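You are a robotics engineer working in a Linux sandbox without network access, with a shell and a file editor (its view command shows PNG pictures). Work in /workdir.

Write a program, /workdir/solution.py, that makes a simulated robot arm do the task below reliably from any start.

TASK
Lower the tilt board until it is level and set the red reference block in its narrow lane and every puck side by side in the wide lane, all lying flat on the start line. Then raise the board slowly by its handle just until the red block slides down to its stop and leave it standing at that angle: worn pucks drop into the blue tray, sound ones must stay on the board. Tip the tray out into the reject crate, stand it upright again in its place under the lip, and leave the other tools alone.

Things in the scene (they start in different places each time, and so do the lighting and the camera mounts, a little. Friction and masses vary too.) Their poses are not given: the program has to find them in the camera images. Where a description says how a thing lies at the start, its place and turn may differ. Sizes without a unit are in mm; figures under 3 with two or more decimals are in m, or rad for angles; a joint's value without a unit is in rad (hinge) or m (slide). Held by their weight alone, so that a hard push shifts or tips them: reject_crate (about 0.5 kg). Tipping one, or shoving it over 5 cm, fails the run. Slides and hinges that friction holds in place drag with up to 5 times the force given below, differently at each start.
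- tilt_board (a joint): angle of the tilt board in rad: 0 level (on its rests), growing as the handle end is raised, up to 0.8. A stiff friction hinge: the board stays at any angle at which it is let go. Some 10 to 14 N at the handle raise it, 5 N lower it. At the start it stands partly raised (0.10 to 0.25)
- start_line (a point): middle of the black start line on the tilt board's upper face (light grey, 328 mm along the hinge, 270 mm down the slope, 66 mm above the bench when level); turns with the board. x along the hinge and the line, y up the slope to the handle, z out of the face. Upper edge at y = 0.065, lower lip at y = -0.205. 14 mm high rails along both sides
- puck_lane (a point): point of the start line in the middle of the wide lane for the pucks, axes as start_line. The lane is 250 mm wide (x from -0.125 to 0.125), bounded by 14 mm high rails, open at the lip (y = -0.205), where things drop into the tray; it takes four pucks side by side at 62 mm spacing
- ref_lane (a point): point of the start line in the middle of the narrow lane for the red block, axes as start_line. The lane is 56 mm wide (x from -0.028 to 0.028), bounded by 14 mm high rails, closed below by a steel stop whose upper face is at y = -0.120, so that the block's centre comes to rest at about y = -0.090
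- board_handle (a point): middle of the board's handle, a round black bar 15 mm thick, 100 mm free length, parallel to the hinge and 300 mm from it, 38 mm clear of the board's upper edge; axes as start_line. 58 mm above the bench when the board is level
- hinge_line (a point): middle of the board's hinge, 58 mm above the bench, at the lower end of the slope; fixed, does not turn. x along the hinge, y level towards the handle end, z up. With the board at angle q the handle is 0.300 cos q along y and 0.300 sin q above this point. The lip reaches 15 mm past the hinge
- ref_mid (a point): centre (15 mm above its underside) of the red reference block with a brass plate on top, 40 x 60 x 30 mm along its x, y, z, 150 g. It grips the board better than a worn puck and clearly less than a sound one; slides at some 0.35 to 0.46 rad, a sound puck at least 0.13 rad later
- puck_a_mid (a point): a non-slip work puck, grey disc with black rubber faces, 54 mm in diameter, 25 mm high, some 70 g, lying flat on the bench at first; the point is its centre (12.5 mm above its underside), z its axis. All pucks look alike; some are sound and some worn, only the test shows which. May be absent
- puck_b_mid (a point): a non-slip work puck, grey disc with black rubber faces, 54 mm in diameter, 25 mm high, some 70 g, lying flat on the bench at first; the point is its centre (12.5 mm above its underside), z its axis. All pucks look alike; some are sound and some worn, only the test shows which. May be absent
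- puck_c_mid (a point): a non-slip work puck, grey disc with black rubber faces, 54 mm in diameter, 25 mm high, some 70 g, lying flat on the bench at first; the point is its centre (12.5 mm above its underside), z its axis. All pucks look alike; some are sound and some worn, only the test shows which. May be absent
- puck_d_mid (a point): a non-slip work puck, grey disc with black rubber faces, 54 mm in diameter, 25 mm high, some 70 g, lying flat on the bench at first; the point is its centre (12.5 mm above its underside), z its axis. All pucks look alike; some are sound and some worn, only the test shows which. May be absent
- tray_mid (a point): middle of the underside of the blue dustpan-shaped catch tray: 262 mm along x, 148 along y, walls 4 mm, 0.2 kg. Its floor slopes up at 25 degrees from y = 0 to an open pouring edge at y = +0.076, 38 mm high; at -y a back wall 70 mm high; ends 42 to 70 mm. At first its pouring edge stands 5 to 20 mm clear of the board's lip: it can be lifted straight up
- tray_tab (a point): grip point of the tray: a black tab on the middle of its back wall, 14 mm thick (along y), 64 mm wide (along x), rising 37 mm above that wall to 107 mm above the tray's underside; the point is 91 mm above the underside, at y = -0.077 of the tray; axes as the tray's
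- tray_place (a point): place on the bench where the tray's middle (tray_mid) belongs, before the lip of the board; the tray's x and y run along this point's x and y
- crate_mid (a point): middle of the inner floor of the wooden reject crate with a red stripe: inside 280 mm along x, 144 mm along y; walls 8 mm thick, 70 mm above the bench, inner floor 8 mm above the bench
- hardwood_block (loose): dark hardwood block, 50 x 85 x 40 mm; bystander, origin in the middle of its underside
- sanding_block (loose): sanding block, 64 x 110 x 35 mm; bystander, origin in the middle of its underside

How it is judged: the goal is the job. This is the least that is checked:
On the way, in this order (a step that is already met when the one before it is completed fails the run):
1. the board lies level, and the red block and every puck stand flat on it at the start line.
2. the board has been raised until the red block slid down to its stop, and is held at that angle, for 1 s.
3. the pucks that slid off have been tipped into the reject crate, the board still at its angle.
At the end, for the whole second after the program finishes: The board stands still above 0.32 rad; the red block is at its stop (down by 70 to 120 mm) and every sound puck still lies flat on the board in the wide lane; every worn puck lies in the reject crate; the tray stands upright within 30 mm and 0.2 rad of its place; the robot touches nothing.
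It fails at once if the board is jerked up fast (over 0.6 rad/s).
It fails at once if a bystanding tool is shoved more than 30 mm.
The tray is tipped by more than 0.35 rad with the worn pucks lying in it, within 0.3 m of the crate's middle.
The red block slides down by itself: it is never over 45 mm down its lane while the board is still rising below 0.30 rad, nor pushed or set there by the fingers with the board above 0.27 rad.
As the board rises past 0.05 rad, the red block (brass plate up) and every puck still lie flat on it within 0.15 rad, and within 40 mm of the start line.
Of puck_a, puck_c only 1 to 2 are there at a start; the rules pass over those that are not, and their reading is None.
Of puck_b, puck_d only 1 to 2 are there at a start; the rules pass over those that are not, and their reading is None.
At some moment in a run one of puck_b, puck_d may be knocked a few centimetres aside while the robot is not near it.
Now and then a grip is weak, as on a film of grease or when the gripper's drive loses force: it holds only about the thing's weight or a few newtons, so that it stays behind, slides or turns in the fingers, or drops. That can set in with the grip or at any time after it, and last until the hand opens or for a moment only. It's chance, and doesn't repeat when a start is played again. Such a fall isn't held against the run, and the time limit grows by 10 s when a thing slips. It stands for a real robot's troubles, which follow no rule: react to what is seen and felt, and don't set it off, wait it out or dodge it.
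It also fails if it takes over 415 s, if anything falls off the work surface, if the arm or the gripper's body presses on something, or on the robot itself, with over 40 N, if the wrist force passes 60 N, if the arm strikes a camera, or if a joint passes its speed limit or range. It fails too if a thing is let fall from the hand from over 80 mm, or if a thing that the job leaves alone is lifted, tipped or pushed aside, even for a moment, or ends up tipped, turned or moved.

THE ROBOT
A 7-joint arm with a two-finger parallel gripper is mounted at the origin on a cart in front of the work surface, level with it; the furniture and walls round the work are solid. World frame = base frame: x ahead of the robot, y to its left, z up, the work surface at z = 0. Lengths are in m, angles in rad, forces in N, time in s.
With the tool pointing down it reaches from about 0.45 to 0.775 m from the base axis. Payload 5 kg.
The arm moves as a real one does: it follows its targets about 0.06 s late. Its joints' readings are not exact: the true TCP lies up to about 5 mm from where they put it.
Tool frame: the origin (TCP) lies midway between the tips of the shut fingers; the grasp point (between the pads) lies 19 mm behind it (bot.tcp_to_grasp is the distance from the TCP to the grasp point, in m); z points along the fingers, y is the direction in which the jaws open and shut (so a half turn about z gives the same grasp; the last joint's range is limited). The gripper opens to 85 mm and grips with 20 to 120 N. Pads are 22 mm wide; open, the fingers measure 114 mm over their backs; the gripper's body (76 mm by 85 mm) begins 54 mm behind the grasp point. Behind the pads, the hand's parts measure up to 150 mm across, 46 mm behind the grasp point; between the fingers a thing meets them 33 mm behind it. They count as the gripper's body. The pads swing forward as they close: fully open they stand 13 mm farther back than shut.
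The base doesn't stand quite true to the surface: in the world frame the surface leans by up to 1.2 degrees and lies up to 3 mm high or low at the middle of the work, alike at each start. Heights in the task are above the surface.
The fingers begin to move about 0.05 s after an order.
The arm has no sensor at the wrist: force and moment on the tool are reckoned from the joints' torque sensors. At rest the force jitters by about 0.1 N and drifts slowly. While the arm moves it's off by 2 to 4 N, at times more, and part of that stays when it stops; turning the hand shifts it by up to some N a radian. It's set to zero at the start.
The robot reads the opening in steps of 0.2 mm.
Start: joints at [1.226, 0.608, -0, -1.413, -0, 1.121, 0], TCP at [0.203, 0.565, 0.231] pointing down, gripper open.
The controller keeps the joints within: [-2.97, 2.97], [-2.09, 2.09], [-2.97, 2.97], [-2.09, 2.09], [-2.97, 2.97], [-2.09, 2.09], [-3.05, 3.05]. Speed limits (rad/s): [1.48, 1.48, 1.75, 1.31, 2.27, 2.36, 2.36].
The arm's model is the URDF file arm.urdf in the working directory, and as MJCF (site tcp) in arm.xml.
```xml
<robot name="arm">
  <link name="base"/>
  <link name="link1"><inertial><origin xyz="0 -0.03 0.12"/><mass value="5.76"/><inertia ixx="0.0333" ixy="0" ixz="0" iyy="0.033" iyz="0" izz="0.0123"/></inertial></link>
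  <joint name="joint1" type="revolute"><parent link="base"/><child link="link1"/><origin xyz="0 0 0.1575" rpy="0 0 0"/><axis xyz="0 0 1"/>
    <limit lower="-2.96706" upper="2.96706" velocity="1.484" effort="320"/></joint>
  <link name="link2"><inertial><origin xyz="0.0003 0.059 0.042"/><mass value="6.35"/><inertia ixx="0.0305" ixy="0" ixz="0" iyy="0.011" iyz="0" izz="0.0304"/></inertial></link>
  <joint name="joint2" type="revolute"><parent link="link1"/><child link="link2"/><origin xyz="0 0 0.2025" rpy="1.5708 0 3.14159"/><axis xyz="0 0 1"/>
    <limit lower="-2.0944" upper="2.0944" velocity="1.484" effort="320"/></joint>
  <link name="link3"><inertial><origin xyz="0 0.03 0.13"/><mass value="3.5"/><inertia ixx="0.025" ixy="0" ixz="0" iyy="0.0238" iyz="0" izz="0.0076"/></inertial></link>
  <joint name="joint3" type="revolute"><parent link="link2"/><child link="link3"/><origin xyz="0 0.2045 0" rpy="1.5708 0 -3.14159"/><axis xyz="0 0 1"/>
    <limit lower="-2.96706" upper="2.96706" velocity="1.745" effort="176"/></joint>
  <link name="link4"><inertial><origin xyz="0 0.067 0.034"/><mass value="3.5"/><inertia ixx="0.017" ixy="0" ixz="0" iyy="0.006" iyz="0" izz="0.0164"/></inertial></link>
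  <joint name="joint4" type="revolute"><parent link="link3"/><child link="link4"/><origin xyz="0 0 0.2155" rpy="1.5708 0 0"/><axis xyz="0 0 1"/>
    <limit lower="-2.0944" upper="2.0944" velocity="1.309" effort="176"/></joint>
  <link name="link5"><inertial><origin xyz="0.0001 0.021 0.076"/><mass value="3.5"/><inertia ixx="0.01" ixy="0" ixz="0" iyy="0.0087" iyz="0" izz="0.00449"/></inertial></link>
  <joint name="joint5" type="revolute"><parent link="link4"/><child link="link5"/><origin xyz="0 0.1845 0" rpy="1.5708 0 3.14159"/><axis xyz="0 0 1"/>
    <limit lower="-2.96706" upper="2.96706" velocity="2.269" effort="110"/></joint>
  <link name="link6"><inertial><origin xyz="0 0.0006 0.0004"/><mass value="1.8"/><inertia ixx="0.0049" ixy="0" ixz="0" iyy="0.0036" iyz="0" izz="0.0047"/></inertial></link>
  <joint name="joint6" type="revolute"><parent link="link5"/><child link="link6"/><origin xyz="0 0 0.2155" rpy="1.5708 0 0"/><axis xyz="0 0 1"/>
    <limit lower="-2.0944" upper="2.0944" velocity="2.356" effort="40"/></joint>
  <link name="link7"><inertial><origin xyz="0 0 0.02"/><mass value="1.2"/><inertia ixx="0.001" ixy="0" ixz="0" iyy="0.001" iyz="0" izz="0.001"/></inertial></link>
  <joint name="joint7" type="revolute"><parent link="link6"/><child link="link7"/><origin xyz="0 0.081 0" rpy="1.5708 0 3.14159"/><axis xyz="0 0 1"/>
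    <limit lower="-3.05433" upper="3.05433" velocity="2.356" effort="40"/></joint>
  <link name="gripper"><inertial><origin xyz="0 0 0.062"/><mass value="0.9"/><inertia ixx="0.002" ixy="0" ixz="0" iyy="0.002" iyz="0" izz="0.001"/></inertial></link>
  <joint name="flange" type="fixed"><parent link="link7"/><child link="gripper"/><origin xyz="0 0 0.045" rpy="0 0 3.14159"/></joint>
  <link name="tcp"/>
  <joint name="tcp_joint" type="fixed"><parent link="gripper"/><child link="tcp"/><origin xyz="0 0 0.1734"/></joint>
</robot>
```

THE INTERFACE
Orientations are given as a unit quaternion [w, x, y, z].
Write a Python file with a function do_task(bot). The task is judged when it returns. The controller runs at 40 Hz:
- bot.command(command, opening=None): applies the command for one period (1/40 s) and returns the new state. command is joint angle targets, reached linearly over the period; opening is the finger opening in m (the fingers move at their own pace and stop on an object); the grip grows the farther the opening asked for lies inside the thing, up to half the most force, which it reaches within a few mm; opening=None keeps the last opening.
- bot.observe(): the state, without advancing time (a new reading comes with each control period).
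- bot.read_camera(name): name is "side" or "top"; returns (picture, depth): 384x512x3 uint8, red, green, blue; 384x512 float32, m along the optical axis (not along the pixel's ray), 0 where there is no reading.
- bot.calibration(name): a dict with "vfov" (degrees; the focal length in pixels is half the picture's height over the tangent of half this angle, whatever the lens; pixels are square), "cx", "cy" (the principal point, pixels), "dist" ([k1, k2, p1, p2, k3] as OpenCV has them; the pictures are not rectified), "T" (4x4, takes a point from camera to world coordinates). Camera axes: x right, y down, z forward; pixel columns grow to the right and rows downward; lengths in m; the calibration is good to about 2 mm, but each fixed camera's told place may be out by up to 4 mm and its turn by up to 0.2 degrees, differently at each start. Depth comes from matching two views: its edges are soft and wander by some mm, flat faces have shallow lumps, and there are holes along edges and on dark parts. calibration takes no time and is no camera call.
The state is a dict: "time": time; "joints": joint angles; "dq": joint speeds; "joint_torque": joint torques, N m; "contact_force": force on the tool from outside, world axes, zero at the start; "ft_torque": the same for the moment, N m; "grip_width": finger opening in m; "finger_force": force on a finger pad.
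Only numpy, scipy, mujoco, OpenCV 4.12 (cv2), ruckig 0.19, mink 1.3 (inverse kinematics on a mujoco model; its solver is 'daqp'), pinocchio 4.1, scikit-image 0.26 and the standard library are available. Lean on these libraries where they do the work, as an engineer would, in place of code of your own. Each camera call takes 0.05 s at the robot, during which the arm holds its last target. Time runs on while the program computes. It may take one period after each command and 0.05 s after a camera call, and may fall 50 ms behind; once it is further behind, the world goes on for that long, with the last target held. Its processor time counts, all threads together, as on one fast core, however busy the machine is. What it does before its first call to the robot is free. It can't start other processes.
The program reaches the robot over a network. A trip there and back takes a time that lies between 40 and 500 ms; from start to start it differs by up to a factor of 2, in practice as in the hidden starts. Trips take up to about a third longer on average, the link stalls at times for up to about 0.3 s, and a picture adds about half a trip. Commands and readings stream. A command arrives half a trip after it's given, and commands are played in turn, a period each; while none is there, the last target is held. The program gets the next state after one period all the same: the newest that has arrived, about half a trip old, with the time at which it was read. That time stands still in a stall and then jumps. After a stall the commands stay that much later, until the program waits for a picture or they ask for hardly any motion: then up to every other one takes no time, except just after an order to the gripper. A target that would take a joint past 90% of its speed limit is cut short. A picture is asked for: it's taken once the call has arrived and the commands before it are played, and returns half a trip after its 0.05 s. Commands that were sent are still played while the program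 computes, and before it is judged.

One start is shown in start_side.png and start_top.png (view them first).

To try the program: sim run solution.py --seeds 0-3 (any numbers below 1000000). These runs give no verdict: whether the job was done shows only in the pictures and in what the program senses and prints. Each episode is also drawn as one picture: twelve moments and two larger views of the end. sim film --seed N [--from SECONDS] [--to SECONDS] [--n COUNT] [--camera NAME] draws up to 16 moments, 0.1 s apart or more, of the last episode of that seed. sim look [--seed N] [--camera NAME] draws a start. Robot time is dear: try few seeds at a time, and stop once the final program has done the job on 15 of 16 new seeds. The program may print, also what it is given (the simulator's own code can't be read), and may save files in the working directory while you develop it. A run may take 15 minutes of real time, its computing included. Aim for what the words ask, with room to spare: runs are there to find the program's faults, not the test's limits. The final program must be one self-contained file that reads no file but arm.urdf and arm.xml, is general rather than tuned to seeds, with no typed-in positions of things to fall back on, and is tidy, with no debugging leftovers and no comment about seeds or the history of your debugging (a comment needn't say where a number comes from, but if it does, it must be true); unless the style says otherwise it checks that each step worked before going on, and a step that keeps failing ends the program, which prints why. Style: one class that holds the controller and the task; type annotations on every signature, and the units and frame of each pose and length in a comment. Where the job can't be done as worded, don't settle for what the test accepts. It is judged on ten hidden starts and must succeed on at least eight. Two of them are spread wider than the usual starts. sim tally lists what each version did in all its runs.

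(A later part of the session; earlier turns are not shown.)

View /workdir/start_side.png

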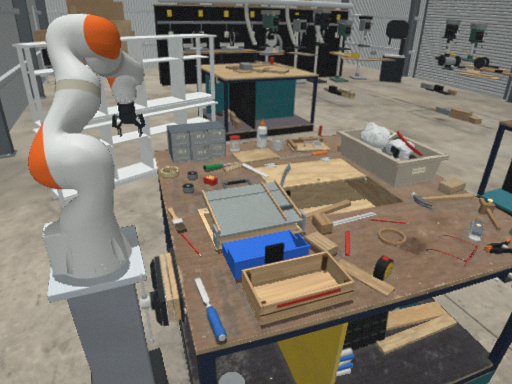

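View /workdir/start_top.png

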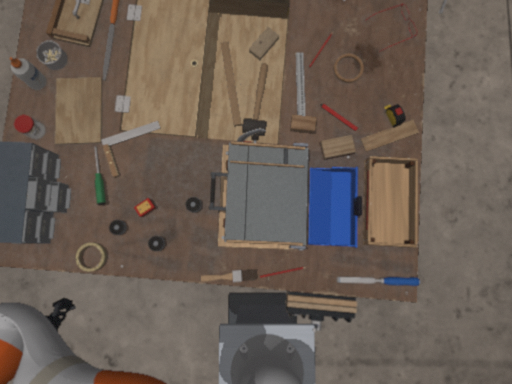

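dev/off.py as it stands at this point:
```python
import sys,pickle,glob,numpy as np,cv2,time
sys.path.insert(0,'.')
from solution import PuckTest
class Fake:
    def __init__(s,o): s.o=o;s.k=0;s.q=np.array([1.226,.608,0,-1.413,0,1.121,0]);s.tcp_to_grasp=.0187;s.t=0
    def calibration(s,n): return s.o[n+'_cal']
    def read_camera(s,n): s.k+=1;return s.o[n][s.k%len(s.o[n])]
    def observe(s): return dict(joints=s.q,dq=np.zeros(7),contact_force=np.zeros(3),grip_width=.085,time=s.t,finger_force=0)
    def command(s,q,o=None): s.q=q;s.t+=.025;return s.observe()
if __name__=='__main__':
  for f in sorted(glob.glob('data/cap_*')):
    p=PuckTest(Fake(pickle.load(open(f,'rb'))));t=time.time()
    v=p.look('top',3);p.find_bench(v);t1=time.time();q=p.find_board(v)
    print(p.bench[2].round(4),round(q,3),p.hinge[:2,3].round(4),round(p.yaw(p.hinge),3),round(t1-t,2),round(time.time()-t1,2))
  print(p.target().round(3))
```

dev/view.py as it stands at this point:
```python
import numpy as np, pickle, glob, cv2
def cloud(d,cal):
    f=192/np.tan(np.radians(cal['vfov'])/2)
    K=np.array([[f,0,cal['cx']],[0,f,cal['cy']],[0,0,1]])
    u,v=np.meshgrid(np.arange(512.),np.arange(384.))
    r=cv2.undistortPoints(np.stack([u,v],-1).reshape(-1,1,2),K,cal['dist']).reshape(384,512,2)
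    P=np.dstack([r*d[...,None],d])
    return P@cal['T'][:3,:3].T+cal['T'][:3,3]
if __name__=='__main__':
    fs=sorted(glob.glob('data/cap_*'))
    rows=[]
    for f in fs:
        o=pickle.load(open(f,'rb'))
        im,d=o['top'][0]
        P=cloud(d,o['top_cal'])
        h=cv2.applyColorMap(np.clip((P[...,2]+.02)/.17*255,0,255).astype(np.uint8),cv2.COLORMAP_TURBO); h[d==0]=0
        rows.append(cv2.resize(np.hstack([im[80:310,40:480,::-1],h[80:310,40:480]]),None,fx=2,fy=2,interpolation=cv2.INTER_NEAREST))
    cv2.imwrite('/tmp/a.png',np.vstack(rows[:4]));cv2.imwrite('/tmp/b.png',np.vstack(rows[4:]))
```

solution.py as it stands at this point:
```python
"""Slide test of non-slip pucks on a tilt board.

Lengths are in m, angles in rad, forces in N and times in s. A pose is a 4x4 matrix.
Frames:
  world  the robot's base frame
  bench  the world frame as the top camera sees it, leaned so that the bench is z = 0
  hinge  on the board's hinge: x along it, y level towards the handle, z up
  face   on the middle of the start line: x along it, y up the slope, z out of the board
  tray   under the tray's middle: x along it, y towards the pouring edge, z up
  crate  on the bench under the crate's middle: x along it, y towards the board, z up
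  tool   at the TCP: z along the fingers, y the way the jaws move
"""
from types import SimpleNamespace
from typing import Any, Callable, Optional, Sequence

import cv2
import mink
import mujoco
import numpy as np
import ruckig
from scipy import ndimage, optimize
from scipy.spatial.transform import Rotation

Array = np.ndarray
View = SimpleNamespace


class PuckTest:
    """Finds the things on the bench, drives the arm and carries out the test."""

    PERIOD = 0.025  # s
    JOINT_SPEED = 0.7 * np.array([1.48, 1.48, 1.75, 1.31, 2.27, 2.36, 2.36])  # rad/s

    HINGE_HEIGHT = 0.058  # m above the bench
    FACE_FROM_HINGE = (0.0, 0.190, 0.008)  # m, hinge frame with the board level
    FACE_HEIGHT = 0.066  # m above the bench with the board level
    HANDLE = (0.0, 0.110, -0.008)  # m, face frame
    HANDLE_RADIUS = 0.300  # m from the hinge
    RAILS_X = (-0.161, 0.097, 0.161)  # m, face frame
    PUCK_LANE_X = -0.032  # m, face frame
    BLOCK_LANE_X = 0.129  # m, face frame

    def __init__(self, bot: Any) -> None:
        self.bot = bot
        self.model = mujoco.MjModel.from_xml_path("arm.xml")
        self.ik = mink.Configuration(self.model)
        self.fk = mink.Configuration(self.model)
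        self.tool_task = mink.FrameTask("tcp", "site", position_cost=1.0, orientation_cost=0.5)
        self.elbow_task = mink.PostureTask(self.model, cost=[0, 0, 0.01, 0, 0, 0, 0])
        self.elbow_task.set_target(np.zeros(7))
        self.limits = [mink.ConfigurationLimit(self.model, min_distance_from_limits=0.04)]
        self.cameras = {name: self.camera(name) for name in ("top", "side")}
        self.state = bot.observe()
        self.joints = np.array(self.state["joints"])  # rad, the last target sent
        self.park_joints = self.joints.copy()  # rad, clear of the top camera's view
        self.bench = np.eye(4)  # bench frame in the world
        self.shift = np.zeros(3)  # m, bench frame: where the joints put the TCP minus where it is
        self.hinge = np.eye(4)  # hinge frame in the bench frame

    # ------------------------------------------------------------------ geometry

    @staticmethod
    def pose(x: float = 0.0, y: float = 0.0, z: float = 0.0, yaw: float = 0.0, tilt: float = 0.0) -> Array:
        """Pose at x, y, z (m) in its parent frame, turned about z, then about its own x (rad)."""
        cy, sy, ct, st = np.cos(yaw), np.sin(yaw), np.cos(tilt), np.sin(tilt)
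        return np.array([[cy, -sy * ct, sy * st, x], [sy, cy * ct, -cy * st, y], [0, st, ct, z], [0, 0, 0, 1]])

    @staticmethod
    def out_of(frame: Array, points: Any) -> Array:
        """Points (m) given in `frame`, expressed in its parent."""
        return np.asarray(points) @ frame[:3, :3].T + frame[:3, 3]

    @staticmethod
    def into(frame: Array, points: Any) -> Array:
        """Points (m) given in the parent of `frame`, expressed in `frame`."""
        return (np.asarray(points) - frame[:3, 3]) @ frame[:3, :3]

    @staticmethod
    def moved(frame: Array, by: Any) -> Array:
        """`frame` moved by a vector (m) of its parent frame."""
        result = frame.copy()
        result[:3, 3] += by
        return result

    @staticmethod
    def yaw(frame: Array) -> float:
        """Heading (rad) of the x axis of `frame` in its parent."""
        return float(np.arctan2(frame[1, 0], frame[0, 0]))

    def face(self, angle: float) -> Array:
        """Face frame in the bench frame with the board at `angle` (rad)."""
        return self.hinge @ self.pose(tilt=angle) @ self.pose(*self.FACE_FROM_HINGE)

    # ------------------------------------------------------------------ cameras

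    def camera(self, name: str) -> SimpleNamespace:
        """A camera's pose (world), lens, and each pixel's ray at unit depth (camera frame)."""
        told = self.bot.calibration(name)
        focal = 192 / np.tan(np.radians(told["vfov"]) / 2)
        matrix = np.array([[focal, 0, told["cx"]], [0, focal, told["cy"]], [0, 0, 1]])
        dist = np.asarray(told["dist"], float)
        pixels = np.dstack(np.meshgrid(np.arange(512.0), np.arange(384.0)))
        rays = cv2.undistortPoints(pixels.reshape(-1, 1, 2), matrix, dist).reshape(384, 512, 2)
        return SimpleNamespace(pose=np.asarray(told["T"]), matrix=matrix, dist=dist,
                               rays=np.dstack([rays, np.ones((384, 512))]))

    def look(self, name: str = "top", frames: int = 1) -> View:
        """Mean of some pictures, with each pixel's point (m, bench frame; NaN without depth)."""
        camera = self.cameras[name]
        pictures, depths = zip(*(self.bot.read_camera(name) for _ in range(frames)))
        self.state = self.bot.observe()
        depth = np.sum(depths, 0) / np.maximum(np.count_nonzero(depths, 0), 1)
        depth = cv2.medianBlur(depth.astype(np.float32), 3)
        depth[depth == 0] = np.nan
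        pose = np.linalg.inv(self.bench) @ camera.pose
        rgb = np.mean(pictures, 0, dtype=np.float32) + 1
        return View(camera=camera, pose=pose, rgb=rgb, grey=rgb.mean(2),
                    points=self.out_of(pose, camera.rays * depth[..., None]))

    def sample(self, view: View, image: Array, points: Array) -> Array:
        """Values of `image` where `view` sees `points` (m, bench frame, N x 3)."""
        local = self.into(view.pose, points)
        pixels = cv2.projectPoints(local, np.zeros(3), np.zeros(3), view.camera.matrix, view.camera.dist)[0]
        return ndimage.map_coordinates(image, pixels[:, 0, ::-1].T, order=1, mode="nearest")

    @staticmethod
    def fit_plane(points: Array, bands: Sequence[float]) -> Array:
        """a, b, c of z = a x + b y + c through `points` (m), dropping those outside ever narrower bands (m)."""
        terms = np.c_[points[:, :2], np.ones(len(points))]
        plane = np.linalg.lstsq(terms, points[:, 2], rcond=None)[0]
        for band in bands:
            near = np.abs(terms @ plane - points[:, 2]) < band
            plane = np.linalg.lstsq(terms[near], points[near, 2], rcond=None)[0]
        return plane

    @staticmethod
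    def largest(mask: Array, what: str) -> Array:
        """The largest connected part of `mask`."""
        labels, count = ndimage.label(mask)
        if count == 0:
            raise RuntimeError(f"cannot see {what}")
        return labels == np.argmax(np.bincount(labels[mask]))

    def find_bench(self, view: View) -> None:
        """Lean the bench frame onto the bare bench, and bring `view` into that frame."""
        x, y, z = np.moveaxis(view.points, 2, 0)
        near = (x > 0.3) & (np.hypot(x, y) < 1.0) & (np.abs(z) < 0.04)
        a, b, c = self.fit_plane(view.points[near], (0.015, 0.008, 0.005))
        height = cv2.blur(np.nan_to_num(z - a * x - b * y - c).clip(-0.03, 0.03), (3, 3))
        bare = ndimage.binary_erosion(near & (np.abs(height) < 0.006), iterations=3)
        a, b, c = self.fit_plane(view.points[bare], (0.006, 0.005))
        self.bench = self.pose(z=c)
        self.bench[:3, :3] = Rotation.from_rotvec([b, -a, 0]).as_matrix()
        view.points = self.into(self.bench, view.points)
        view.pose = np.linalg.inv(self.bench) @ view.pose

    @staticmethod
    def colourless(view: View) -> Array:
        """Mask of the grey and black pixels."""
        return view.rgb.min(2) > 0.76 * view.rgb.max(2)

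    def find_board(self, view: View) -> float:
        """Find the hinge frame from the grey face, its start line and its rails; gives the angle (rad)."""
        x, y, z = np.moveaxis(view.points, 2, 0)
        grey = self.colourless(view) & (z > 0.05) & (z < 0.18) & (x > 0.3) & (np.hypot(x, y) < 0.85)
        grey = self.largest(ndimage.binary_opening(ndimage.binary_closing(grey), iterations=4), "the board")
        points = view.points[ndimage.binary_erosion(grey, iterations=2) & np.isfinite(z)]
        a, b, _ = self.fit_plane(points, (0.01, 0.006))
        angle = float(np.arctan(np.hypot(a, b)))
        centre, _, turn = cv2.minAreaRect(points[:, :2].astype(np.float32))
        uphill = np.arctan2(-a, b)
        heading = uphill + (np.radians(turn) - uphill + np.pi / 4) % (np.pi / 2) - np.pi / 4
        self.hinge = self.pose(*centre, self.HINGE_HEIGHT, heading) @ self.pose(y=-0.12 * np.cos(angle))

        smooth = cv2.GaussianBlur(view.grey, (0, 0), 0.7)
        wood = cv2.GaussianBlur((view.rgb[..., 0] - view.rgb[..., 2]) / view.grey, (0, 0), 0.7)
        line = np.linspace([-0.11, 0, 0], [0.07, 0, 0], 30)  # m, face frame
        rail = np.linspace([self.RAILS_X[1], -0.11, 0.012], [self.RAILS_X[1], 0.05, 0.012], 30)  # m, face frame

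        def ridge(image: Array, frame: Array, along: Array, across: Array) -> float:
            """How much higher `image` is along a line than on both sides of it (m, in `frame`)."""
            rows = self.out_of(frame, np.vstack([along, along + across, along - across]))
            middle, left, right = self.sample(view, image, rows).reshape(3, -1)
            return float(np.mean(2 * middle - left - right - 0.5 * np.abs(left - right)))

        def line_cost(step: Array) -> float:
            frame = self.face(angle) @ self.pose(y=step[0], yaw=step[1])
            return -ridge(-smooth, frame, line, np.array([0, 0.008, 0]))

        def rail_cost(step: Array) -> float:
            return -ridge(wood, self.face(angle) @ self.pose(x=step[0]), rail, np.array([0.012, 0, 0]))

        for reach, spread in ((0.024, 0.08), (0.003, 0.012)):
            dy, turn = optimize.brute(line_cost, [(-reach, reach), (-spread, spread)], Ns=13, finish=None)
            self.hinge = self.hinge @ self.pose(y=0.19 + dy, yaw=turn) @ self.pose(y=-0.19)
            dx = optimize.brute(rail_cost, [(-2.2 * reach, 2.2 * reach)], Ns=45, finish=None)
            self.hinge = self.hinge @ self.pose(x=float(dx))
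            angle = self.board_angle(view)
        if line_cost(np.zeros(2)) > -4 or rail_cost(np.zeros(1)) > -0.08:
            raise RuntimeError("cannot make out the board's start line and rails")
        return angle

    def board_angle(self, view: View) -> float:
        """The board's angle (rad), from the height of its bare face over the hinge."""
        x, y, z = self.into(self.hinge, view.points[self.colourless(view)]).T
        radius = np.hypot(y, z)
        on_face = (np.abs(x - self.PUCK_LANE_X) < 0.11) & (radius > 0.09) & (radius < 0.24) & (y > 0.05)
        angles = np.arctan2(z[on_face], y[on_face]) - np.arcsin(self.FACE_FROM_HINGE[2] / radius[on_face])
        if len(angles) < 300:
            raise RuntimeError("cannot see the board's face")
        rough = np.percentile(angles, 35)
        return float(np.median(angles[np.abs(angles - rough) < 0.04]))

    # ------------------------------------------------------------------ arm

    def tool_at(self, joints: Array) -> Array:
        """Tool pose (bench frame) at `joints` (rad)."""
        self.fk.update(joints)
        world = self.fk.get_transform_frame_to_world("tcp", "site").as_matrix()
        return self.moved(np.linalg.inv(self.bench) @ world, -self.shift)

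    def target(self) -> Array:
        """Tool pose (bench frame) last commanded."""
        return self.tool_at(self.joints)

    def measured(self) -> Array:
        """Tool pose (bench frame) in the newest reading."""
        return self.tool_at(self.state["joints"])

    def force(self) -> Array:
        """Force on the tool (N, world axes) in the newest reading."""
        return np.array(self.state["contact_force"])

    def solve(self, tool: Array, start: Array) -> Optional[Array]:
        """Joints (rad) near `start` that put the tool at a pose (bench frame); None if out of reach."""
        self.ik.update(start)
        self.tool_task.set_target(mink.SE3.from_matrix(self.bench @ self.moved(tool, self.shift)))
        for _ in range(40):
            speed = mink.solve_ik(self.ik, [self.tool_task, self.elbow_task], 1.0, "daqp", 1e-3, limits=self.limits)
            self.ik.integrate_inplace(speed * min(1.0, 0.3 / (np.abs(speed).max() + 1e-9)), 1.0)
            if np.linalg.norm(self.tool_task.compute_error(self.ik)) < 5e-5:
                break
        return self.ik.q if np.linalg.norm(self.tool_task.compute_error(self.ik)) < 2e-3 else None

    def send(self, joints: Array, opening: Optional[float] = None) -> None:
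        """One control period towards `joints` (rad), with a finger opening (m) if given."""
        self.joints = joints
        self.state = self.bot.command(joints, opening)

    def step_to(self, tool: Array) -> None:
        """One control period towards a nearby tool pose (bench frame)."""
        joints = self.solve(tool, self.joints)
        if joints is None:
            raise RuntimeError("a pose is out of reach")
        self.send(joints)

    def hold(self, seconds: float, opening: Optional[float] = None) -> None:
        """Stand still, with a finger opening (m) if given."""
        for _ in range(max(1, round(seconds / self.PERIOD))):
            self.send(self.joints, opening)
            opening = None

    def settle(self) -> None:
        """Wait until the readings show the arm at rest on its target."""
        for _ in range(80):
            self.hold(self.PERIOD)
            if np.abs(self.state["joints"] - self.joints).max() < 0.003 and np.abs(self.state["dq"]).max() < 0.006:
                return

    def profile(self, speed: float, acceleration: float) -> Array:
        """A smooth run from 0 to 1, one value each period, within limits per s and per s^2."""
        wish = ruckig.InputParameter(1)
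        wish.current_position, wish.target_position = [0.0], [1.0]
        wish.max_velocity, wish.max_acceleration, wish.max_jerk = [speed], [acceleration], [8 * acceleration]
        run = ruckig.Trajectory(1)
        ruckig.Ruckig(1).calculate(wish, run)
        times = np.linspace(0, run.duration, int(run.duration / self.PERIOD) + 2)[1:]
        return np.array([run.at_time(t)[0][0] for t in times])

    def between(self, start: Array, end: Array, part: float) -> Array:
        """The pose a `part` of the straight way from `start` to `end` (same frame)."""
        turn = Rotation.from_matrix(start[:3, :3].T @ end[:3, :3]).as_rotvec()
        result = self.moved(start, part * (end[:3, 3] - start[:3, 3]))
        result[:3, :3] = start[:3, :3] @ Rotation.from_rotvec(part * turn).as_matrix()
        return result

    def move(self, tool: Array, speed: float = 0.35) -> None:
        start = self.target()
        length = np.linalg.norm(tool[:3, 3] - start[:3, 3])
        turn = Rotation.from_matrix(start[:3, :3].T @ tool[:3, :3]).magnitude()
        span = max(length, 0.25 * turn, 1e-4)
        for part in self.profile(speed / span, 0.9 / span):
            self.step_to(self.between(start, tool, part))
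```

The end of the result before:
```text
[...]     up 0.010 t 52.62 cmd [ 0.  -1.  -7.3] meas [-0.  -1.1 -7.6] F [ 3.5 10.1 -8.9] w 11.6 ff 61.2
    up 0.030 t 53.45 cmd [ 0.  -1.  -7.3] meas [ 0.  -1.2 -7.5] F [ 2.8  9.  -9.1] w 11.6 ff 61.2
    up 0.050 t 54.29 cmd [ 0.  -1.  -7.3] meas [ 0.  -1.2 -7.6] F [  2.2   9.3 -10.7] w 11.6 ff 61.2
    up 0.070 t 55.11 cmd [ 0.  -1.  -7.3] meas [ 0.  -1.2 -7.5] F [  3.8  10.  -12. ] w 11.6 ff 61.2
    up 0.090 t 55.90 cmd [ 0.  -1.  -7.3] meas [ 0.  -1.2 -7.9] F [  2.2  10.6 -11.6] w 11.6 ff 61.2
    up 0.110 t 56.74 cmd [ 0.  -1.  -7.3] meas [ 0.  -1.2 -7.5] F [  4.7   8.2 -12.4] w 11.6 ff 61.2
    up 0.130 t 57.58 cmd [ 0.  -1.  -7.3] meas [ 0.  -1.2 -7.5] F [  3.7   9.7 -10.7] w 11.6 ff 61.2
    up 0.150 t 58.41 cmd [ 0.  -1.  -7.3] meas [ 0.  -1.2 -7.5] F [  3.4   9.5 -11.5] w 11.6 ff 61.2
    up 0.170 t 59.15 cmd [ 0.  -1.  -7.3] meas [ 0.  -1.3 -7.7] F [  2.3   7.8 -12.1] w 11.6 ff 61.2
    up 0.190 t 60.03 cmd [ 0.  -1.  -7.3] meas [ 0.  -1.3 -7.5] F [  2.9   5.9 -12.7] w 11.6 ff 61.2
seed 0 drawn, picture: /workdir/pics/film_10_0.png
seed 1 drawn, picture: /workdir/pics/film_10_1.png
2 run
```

```bash
cd /workdir; python3 - <<'E'
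s=open('solution.py').read()
s=s.replace("from scipy.spatial.transform import Rotation\n","from scipy.spatial.transform import Rotation\nfrom skimage import measure\n")
s=s.replace("View = SimpleNamespace\n","View = SimpleNamespace  # a picture with its points, see PuckTest.look\nItem = SimpleNamespace  # a puck or the red block, see PuckTest.item_at\n")
s=s.replace('''    BLOCK_LANE_X = 0.129  # m, face frame
''','''    BLOCK_LANE_X = 0.129  # m, face frame

    PUCK_SIZE = (0.054, 0.054, 0.025)  # m
    BLOCK_SIZE = (0.040, 0.060, 0.031)  # m, with the brass plate
    CRATE_HALF = (0.144, 0.076)  # m, crate frame, to the middle of the walls
    CRATE_HEIGHT = 0.070  # m
    TRAY_CORNERS = np.array([(x, y, z) for x in (-0.131, 0.131) for y, z in (  # m, tray frame
        (-0.074, 0.0), (0.074, 0.0), (0.076, 0.042), (0.0, 0.070), (-0.074, 0.070))])
    POURING_EDGE = (0.0, 0.076, 0.038)  # m, tray frame
    TAB = (0.0, -0.077, 0.091)  # m, tray frame
''')
s=s.replace('''        self.hinge = np.eye(4)  # hinge frame in the bench frame
''','''        self.hinge = np.eye(4)  # hinge frame in the bench frame
        self.angle = 0.0  # rad, the board's
        self.depth_gain = {"top": 1.0, "side": 1.0}
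''')
s=s.replace("depth = cv2.medianBlur(depth.astype(np.float32), 3)","depth = cv2.medianBlur(depth.astype(np.float32), 3) * self.depth_gain[name]")
s=s.replace('''        self.bench = self.pose(z=c)
        self.bench[:3, :3] = Rotation.from_rotvec([b, -a, 0]).as_matrix()
        view.points = self.into(self.bench, view.points)
''','''        # The depth's scale is less sure than the bench's height, which is 0 at the middle of the work.
        eye, middle = view.pose[:3, 3], view.points[bare].mean(0)
        middle *= self.MID_REACH / np.hypot(*middle[:2])
        self.depth_gain["top"] = eye[2] / (eye[2] - (a * middle[0] + b * middle[1] + c))
        self.bench = self.pose(z=-a * middle[0] - b * middle[1])
        self.bench[:3, :3] = Rotation.from_rotvec([b, -a, 0]).as_matrix()
        view.points = self.into(self.bench, eye + (view.points - eye) * self.depth_gain["top"])
''')
s=s.replace("    HINGE_HEIGHT =","    MID_REACH = 0.6  # m from the base axis\n\n    HINGE_HEIGHT =")
new='''
    def meet(self, view: View, pixel: Array, plane: Array, height: float) -> Array:
        """Where the ray of `pixel` (row, column) is `height` (m) over the frame `plane`; m, in that frame."""
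        ray = [ndimage.map_coordinates(view.camera.rays[..., k], np.c_[pixel], order=1)[0] for k in range(3)]
        eye, ahead = self.into(plane, self.out_of(view.pose, [np.zeros(3), ray]))
        return eye + (ahead - eye) * (height - eye[2]) / (ahead[2] - eye[2])

    def item_at(self, view: View, pixel: Array, size: Sequence[float]) -> Item:
        """The thing of `size` (m) whose top has its middle at `pixel` (row, column).

        Its `frame` (bench frame) is under its middle, on the board or the bench; `excess` (m) is
        how much higher the depth shows its top than if it lay flat there.
        """
        face = self.face(self.angle)
        x, y, _ = self.meet(view, pixel, face, size[2])
        row, column = np.round(pixel).astype(int)
        patch = view.points[row - 3:row + 4, column - 3:column + 4].reshape(-1, 3)
        patch = patch[np.isfinite(patch[:, 2])]
        on_board = abs(x) < 0.164 and -0.205 < y < 0.065
        support = face if on_board else np.eye(4)
        excess = float(np.median(self.into(support, patch)[:, 2])) - size[2] if len(patch) > 5 else 0.0
        x, y, _ = self.meet(view, pixel, support, size[2] + (excess if excess > 0.01 else 0.0))
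        return Item(frame=support @ self.pose(x, y), size=size, on_board=on_board, excess=excess)

    def find_pucks(self, view: View) -> list[Item]:
        """The pucks that show a face: a grey hub in a black ring."""
        smooth = cv2.GaussianBlur(view.rgb.max(2), (0, 0), 0.7)
        turns = np.linspace(0, 2 * np.pi, 12, endpoint=False)
        around = np.round(5.3 * np.c_[np.cos(turns), np.sin(turns)]).astype(int)
        light = np.median(smooth)
        hubs = (smooth == ndimage.maximum_filter(smooth, 5)) & (ndimage.minimum_filter(smooth, 9) < 0.55 * smooth)
        pucks = []
        for hub in np.argwhere((hubs & self.colourless(view))[8:-8, 8:-8]) + 8:
            ring = np.sort(smooth[tuple((hub + around).T)])
            level = smooth[tuple(hub)]
            if ring[-3] > 0.55 * min(level, light) or ring[-1] > 0.9 * level:
                continue
            patch = smooth[hub[0] - 3:hub[0] + 4, hub[1] - 3:hub[1] + 4]
            centre = hub - 3 + ndimage.center_of_mass(np.maximum(patch - (level + 2 * ring[5]) / 3, 0))
            puck = self.item_at(view, centre, self.PUCK_SIZE)
            spot = puck.frame[:3, 3]
            new = all(np.linalg.norm(spot - other.frame[:3, 3]) > 0.01 for other in pucks)
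            if new and spot[0] > 0.25 and np.hypot(*spot[:2]) < 0.9 and -0.015 < puck.excess < 0.045:
                pucks.append(puck)
        return pucks

    def find_block(self, view: View) -> Optional[Item]:
        """The red block, if it shows its brass plate."""
        red, green, blue = np.moveaxis(view.rgb, 2, 0)
        labels, _ = ndimage.label((red > 1.9 * green) & (red > 1.9 * blue) & (red > 50), np.ones((3, 3)))
        best, best_area = None, 12
        for part in measure.regionprops(labels):
            if not 80 < part.area_convex < 500 or part.axis_minor_length < 8:
                continue
            inside = part.image_convex & ~part.image
            yellow = np.where(inside, (green - blue)[part.slice], 0).clip(0)
            plate = inside & (yellow > 0.25 * red[part.slice]) & (red[part.slice] > np.median(view.grey))
            if plate.sum() <= best_area:
                continue
            weight = np.where(plate, yellow, 0).clip(0, np.median(yellow[plate]))
            moments = cv2.moments(weight)
            centre = np.array(part.bbox[:2]) + np.array([moments["m01"], moments["m10"]]) / moments["m00"]
            slant = 0.5 * np.arctan2(2 * moments["mu11"], moments["mu20"] - moments["mu02"])
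            block = self.item_at(view, centre, self.BLOCK_SIZE)
            x, y, _ = self.meet(view, centre + 5 * np.array([np.sin(slant), np.cos(slant)]), block.frame, 0.031)
            block.frame = block.frame @ self.pose(yaw=np.arctan2(y, x) % np.pi - np.pi / 2)
            if np.hypot(*block.frame[:2, 3]) < 0.9:
                best, best_area = block, plate.sum()
        return best

    def find_crate(self, view: View) -> Array:
        """Crate frame in the bench frame, from the height of its rim round its low floor."""
        cell, half = 0.005, 36  # m; cells
        height = np.nan_to_num(view.points[..., 2], nan=0.05).clip(0, self.CRATE_HEIGHT)
        height[view.rgb[..., 2] > 0.9 * view.rgb[..., 0]] = 0  # only wood counts
        # Seen from above at the rim's height, over the bench beyond the lip; m, hinge frame
        x, y = np.meshgrid(np.arange(-0.4, 0.4, cell), np.arange(-0.65, 0.0, cell))
        grid = np.c_[x.ravel(), y.ravel(), np.full(x.size, self.CRATE_HEIGHT - self.HINGE_HEIGHT)]
        relief = self.sample(view, height, self.out_of(self.hinge, grid)).reshape(x.shape).astype(np.float32)
        u, v = np.meshgrid(*[cell * np.arange(-half, half + 1)] * 2)
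        fits = []
        for turn in np.arange(-0.8, 0.8, 0.025):
            along, across = u * np.cos(turn) + v * np.sin(turn), v * np.cos(turn) - u * np.sin(turn)
            outside = np.maximum(np.abs(along) - self.CRATE_HALF[0], np.abs(across) - self.CRATE_HALF[1])
            rim, flank = np.exp(-(outside / 0.006) ** 2), np.exp(-(outside / 0.02) ** 2)
            pattern = (rim / rim.sum() - flank / flank.sum()).astype(np.float32)
            _, score, _, (column, row) = cv2.minMaxLoc(cv2.matchTemplate(relief, pattern, cv2.TM_CCORR))
            fits.append((score, x[0, column + half], y[row + half, 0], turn))
        score, crate_x, crate_y, turn = max(fits)
        if score < 0.008:
            raise RuntimeError("cannot see the crate")
        return self.hinge @ self.pose(crate_x, crate_y, -self.HINGE_HEIGHT, turn)

    def find_tray(self, view: View) -> Array:
        """Tray frame in the bench frame, however it lies, from its blue outline and the depth inside it."""
        blue = view.rgb[..., 2] - view.rgb[..., 0]
        mask = self.largest((view.rgb[..., 2] > 1.8 * view.rgb[..., 0]) & (blue > 25), "the tray")
        near = np.where(ndimage.binary_dilation(mask, iterations=3), blue, 0)
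        outline = np.vstack(measure.find_contours(near, 0.3 * np.median(blue[mask])))
        rays = np.stack([ndimage.map_coordinates(view.camera.rays[..., k], outline.T, order=1) for k in (0, 1)], 1)
        turns = np.linspace(0, 2 * np.pi, 32, endpoint=False)
        ways = np.array([np.cos(turns), np.sin(turns)])
        extent = (rays @ ways).max(0)
        points = view.points[ndimage.binary_erosion(mask, iterations=4) & np.isfinite(view.points[..., 2])][::8]
        if len(points) < 20:
            raise RuntimeError("cannot see enough of the tray")

        def frame_of(values: Array) -> Array:
            """Pose (bench frame) from x, y, yaw and, if given, z, pitch and roll."""
            x, y, heading, z, pitch, roll = np.pad(values, (0, 6 - len(values)))
            frame = self.pose(x, y, z)
            frame[:3, :3] = Rotation.from_euler("ZXY", [heading, pitch, roll]).as_matrix()
            return frame

        def misfit(values: Array) -> Array:
            """Gaps (m) between the tray at that pose and what is seen."""
            frame = frame_of(values)
            corners = self.into(view.pose, self.out_of(frame, self.TRAY_CORNERS))
            edges = (((corners[:, :2] / corners[:, 2:]) @ ways).max(0) - extent) * corners[:, 2].mean()
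            x, y, z = self.into(frame, points).T
            floor = z - 0.004 - np.maximum(y, 0) * 0.45
            gaps = np.abs([floor, y + 0.072, np.abs(x) - 0.129]).min(0)
            return np.r_[edges, 0.3 * gaps]

        middle = points.mean(0)
        long_way = np.linalg.svd(points[:, :2] - middle[:2], full_matrices=False)[2][0]
        fits = [optimize.least_squares(misfit, [*middle[:2], np.arctan2(*(sign * long_way[::-1])),
                                                middle[2] - 0.012, pitch, 0], loss="soft_l1", f_scale=0.002,
                                       x_scale=[1, 1, 8, 1, 10, 8], max_nfev=25)
                for sign in (1, -1) for pitch in (0.0, -0.7)]
        fits.sort(key=attrgetter("cost"))
        for fit in fits:
            values = fit.x
            if abs(values[3]) < 0.01 and np.abs(values[4:]).max() < 0.12:  # it stands on the bench
                values = optimize.least_squares(misfit, values[:3], loss="soft_l1", f_scale=0.002).x
            tab = self.out_of(frame_of(values), np.linspace([-0.02, 0, 0.008], [0.02, 0, 0.008], 5) + self.TAB)
            if np.median(self.sample(view, view.rgb.max(2), tab)) < 0.6 * np.median(view.grey):
                return frame_of(values)
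        raise RuntimeError("cannot make out the tray's tab")

    # ------------------------------------------------------------------ arm
'''
s=s.replace("\n    # ------------------------------------------------------------------ arm\n",new)
s=s.replace("from types import","from operator import attrgetter\nfrom types import")
open('solution.py','w').write(s)
E
cat > dev/off2.py <<'E'
from off import *
np.set_printoptions(precision=3,suppress=True,linewidth=200)
def draw(p,v,S=3):
    im=cv2.resize(v.rgb.clip(0,255).astype(np.uint8)[...,::-1],None,fx=S,fy=S,interpolation=cv2.INTER_CUBIC)
    def dots(pts,c):
        uv=cv2.projectPoints(p.into(v.pose,np.array(pts,float)),np.zeros(3),np.zeros(3),v.camera.matrix,v.camera.dist)[0][:,0]
        for u in uv: cv2.circle(im,tuple(np.round((u+.5)*S-.5).astype(int)),2,c,-1)
    return im,dots
def allof(p,v):
    im,dots=draw(p,v);T=[time.time()]
    pk=p.find_pucks(v);T.append(time.time());b=p.find_block(v);T.append(time.time());c=p.find_crate(v);T.append(time.time());t=p.find_tray(v);T.append(time.time())
    for k in pk: dots(p.out_of(k.frame,[[.027*np.cos(a),.027*np.sin(a),.025] for a in np.arange(8)*np.pi/4]),(0,255,0))
    if b: dots(p.out_of(b.frame,[[x,y,.03] for x in(-.02,.02) for y in (-.03,.03)]),(255,255,0))
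    dots(p.out_of(c,[[x,y,.07] for x in(-.144,0,.144) for y in (-.076,0,.076)]),(0,0,255))
    dots(p.out_of(t,np.vstack([p.TRAY_CORNERS,[[x,y,.107] for x in(-.032,.032) for y in(-.084,-.07)]])),(0,255,255))
    print(len(pk),np.array([k.excess for k in pk]),b and round(b.excess,3),'tray',p.into(p.hinge,t[:3,3]),round(p.yaw(t)-p.yaw(p.hinge),3),'crate',c[:2,3],round(p.yaw(c),2),np.diff(T))
    return im
if __name__=='__main__':
  out=[]
  for f in sorted(glob.glob('data/cap_*')):
    p=PuckTest(Fake(pickle.load(open(f,'rb'))))
    v=p.look('top',3);p.find_bench(v);p.angle=p.find_board(v);v=p.look()
    out.append(allof(p,v)[390:900,150:1400])
  cv2.imwrite('/tmp/a.png',np.vstack(out[:4]));cv2.imwrite('/tmp/b.png',np.vstack(out[4:]))
E
python3 dev/off2.py
```

View /tmp/a.png

```text
2 [0.001 0.002] -0.003 tray [-0.03  -0.105 -0.058] -0.019 crate [ 0.512 -0.36 ] 0.1 [0.066 0.067 0.114 0.139]
3 [ 0.003 -0.001 -0.001] 0.002 tray [-0.03  -0.108 -0.058] 0.021 crate [ 0.535 -0.417] 0.05 [0.054 0.019 0.102 0.137]
3 [0.003 0.001 0.   ] 0.002 tray [-0.026 -0.104 -0.058] 0.01 crate [ 0.496 -0.343] 0.05 [0.06  0.018 0.144 0.155]
3 [ 0.003 -0.     0.002] -0.001 tray [-0.032 -0.107 -0.058] 0.013 crate [ 0.516 -0.424] -0.03 [0.054 0.018 0.122 0.172]
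3 [0.001 0.004 0.002] -0.002 tray [-0.025 -0.106 -0.058] 0.027 crate [ 0.538 -0.406] -0.01 [0.063 0.029 0.115 0.143]
4 [ 0.    -0.002 -0.     0.001] -0.001 tray [-0.031 -0.106 -0.058] -0.024 crate [ 0.491 -0.37 ] 0.08 [0.065 0.03  0.141 0.166]
Traceback (most recent call last):
  File "/workdir/dev/off2.py", line 23, in <module>
    out.append(allof(p,v)[390:900,150:1400])
               ~~~~~^^^^^
  File "/workdir/dev/off2.py", line 11, in allof
    pk=p.find_pucks(v);T.append(time.time());b=p.find_block(v);T.append(time.time());c=p.find_crate(v);T.append(time.time());t=p.find_tray(v);T.append(time.time())
                                                                                                                               ~~~~~~~~~~~^^^
  File "/workdir/solution.py", line 371, in find_tray
    raise RuntimeError("cannot make out the tray's tab")
RuntimeError: cannot make out the tray's tab
```

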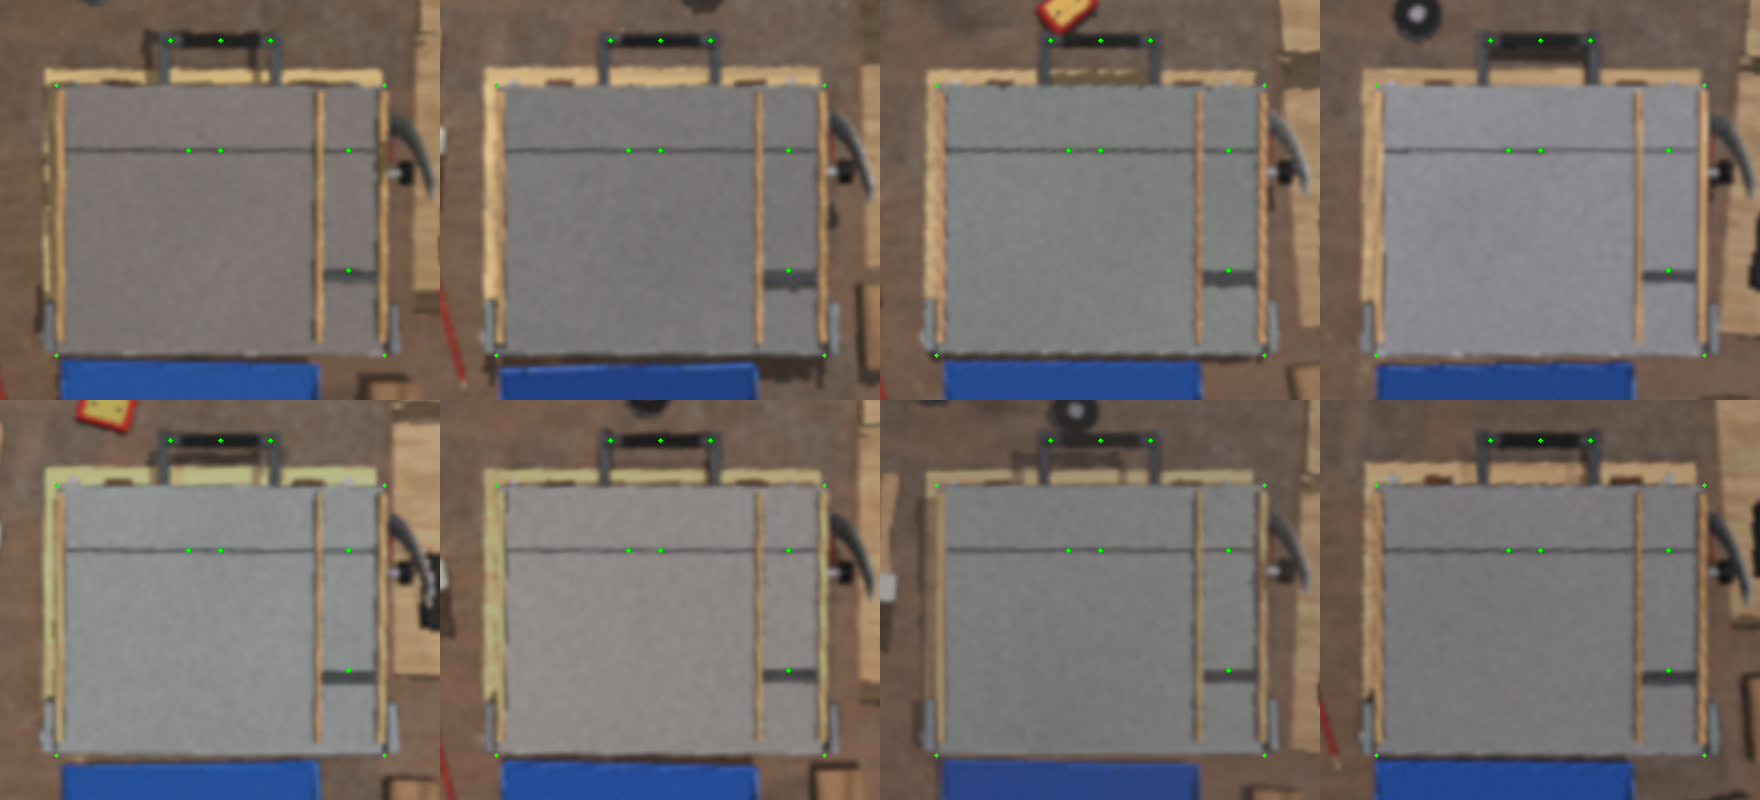

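```bash
cd /workdir; sed -i 's/< 0.6 \* np.median(view.grey):/< 0.85 * np.median(view.grey):/' solution.py; python3 dev/off2.py; cat > dev/off3.py <<'E'
from off2 import *
for f in sorted(glob.glob('data/cap_*')):
    p=PuckTest(Fake(pickle.load(open(f,'rb'))))
    v=p.look('top',3);p.find_bench(v);p.angle=p.find_board(v);v=p.look()
    sm=cv2.GaussianBlur(v.rgb.max(2),(0,0),.7)
    k=p.find_pucks(v);t=p.find_tray(v)
    print('med',np.median(sm).round(),np.median(v.grey).round(),'tab',p.sample(v,sm,p.out_of(t,[[0,-.077,.1]])).round(),'board',p.sample(v,sm,p.out_of(p.face(p.angle),[[0,-.077,0]])).round(),[p.sample(v,sm,p.out_of(x.frame,[[0,0,.025],[.018,0,.025],[0,.018,.025]])).round() for x in k])
E
python3 dev/off3.py
```

View /tmp/b.png

```text
2 [0.001 0.002] -0.003 tray [-0.03  -0.105 -0.058] -0.019 crate [ 0.512 -0.36 ] 0.1 [0.074 0.068 0.157 0.183]
3 [ 0.003 -0.001 -0.001] 0.002 tray [-0.03  -0.108 -0.058] 0.021 crate [ 0.535 -0.417] 0.05 [0.058 0.025 0.13  0.15 ]
3 [0.003 0.001 0.   ] 0.002 tray [-0.026 -0.104 -0.058] 0.01 crate [ 0.496 -0.343] 0.05 [0.053 0.017 0.11  0.174]
3 [ 0.003 -0.     0.002] -0.001 tray [-0.032 -0.107 -0.058] 0.013 crate [ 0.516 -0.424] -0.03 [0.051 0.017 0.1   0.12 ]
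3 [0.001 0.004 0.002] -0.002 tray [-0.025 -0.106 -0.058] 0.027 crate [ 0.538 -0.406] -0.01 [0.051 0.02  0.106 0.116]
4 [ 0.    -0.002 -0.     0.001] -0.001 tray [-0.031 -0.106 -0.058] -0.024 crate [ 0.491 -0.37 ] 0.08 [0.051 0.021 0.099 0.114]
3 [0.002 0.002 0.002] 0.002 tray [-0.033 -0.102 -0.058] 0.007 crate [ 0.529 -0.346] 0.06 [0.058 0.034 0.166 0.218]
2 [0.001 0.001] -0.001 tray [-0.034 -0.105 -0.058] 0.001 crate [ 0.541 -0.434] -0.06 [0.074 0.037 0.159 0.194]
med 121.0 106.0 tab [39.] board [125.] [array([106.,  40.,  42.], dtype=float32), array([108.,  40.,  40.], dtype=float32)]
med 122.0 108.0 tab [41.] board [120.] [array([126.,  41.,  40.], dtype=float32), array([134.,  39.,  39.], dtype=float32), array([138.,  40.,  41.], dtype=float32)]
med 120.0 107.0 tab [41.] board [128.] [array([116.,  44.,  44.], dtype=float32), array([118.,  43.,  45.], dtype=float32), array([119.,  43.,  43.], dtype=float32)]
med 116.0 104.0 tab [58.] board [143.] [array([135.,  43.,  42.], dtype=float32), array([127.,  41.,  43.], dtype=float32), array([142.,  42.,  41.], dtype=float32)]
med 115.0 101.0 tab [43.] board [144.] [array([118.,  39.,  38.], dtype=float32), array([115.,  37.,  40.], dtype=float32), array([120.,  37.,  38.], dtype=float32)]
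med 113.0 99.0 tab [51.] board [143.] [array([123.,  40.,  37.], dtype=float32), array([124.,  38.,  39.], dtype=float32), array([119.,  39.,  37.], dtype=float32), array([123.,  38.,  38.], dtype=float32)]
med 103.0 90.0 tab [52.] board [125.] [array([115.,  46.,  46.], dtype=float32), array([109.,  42.,  43.], dtype=float32), array([114.,  43.,  41.], dtype=float32)]
med 105.0 93.0 tab [40.] board [121.] [array([98., 34., 34.], dtype=float32), array([101.,  34.,  33.], dtype=float32)]
```

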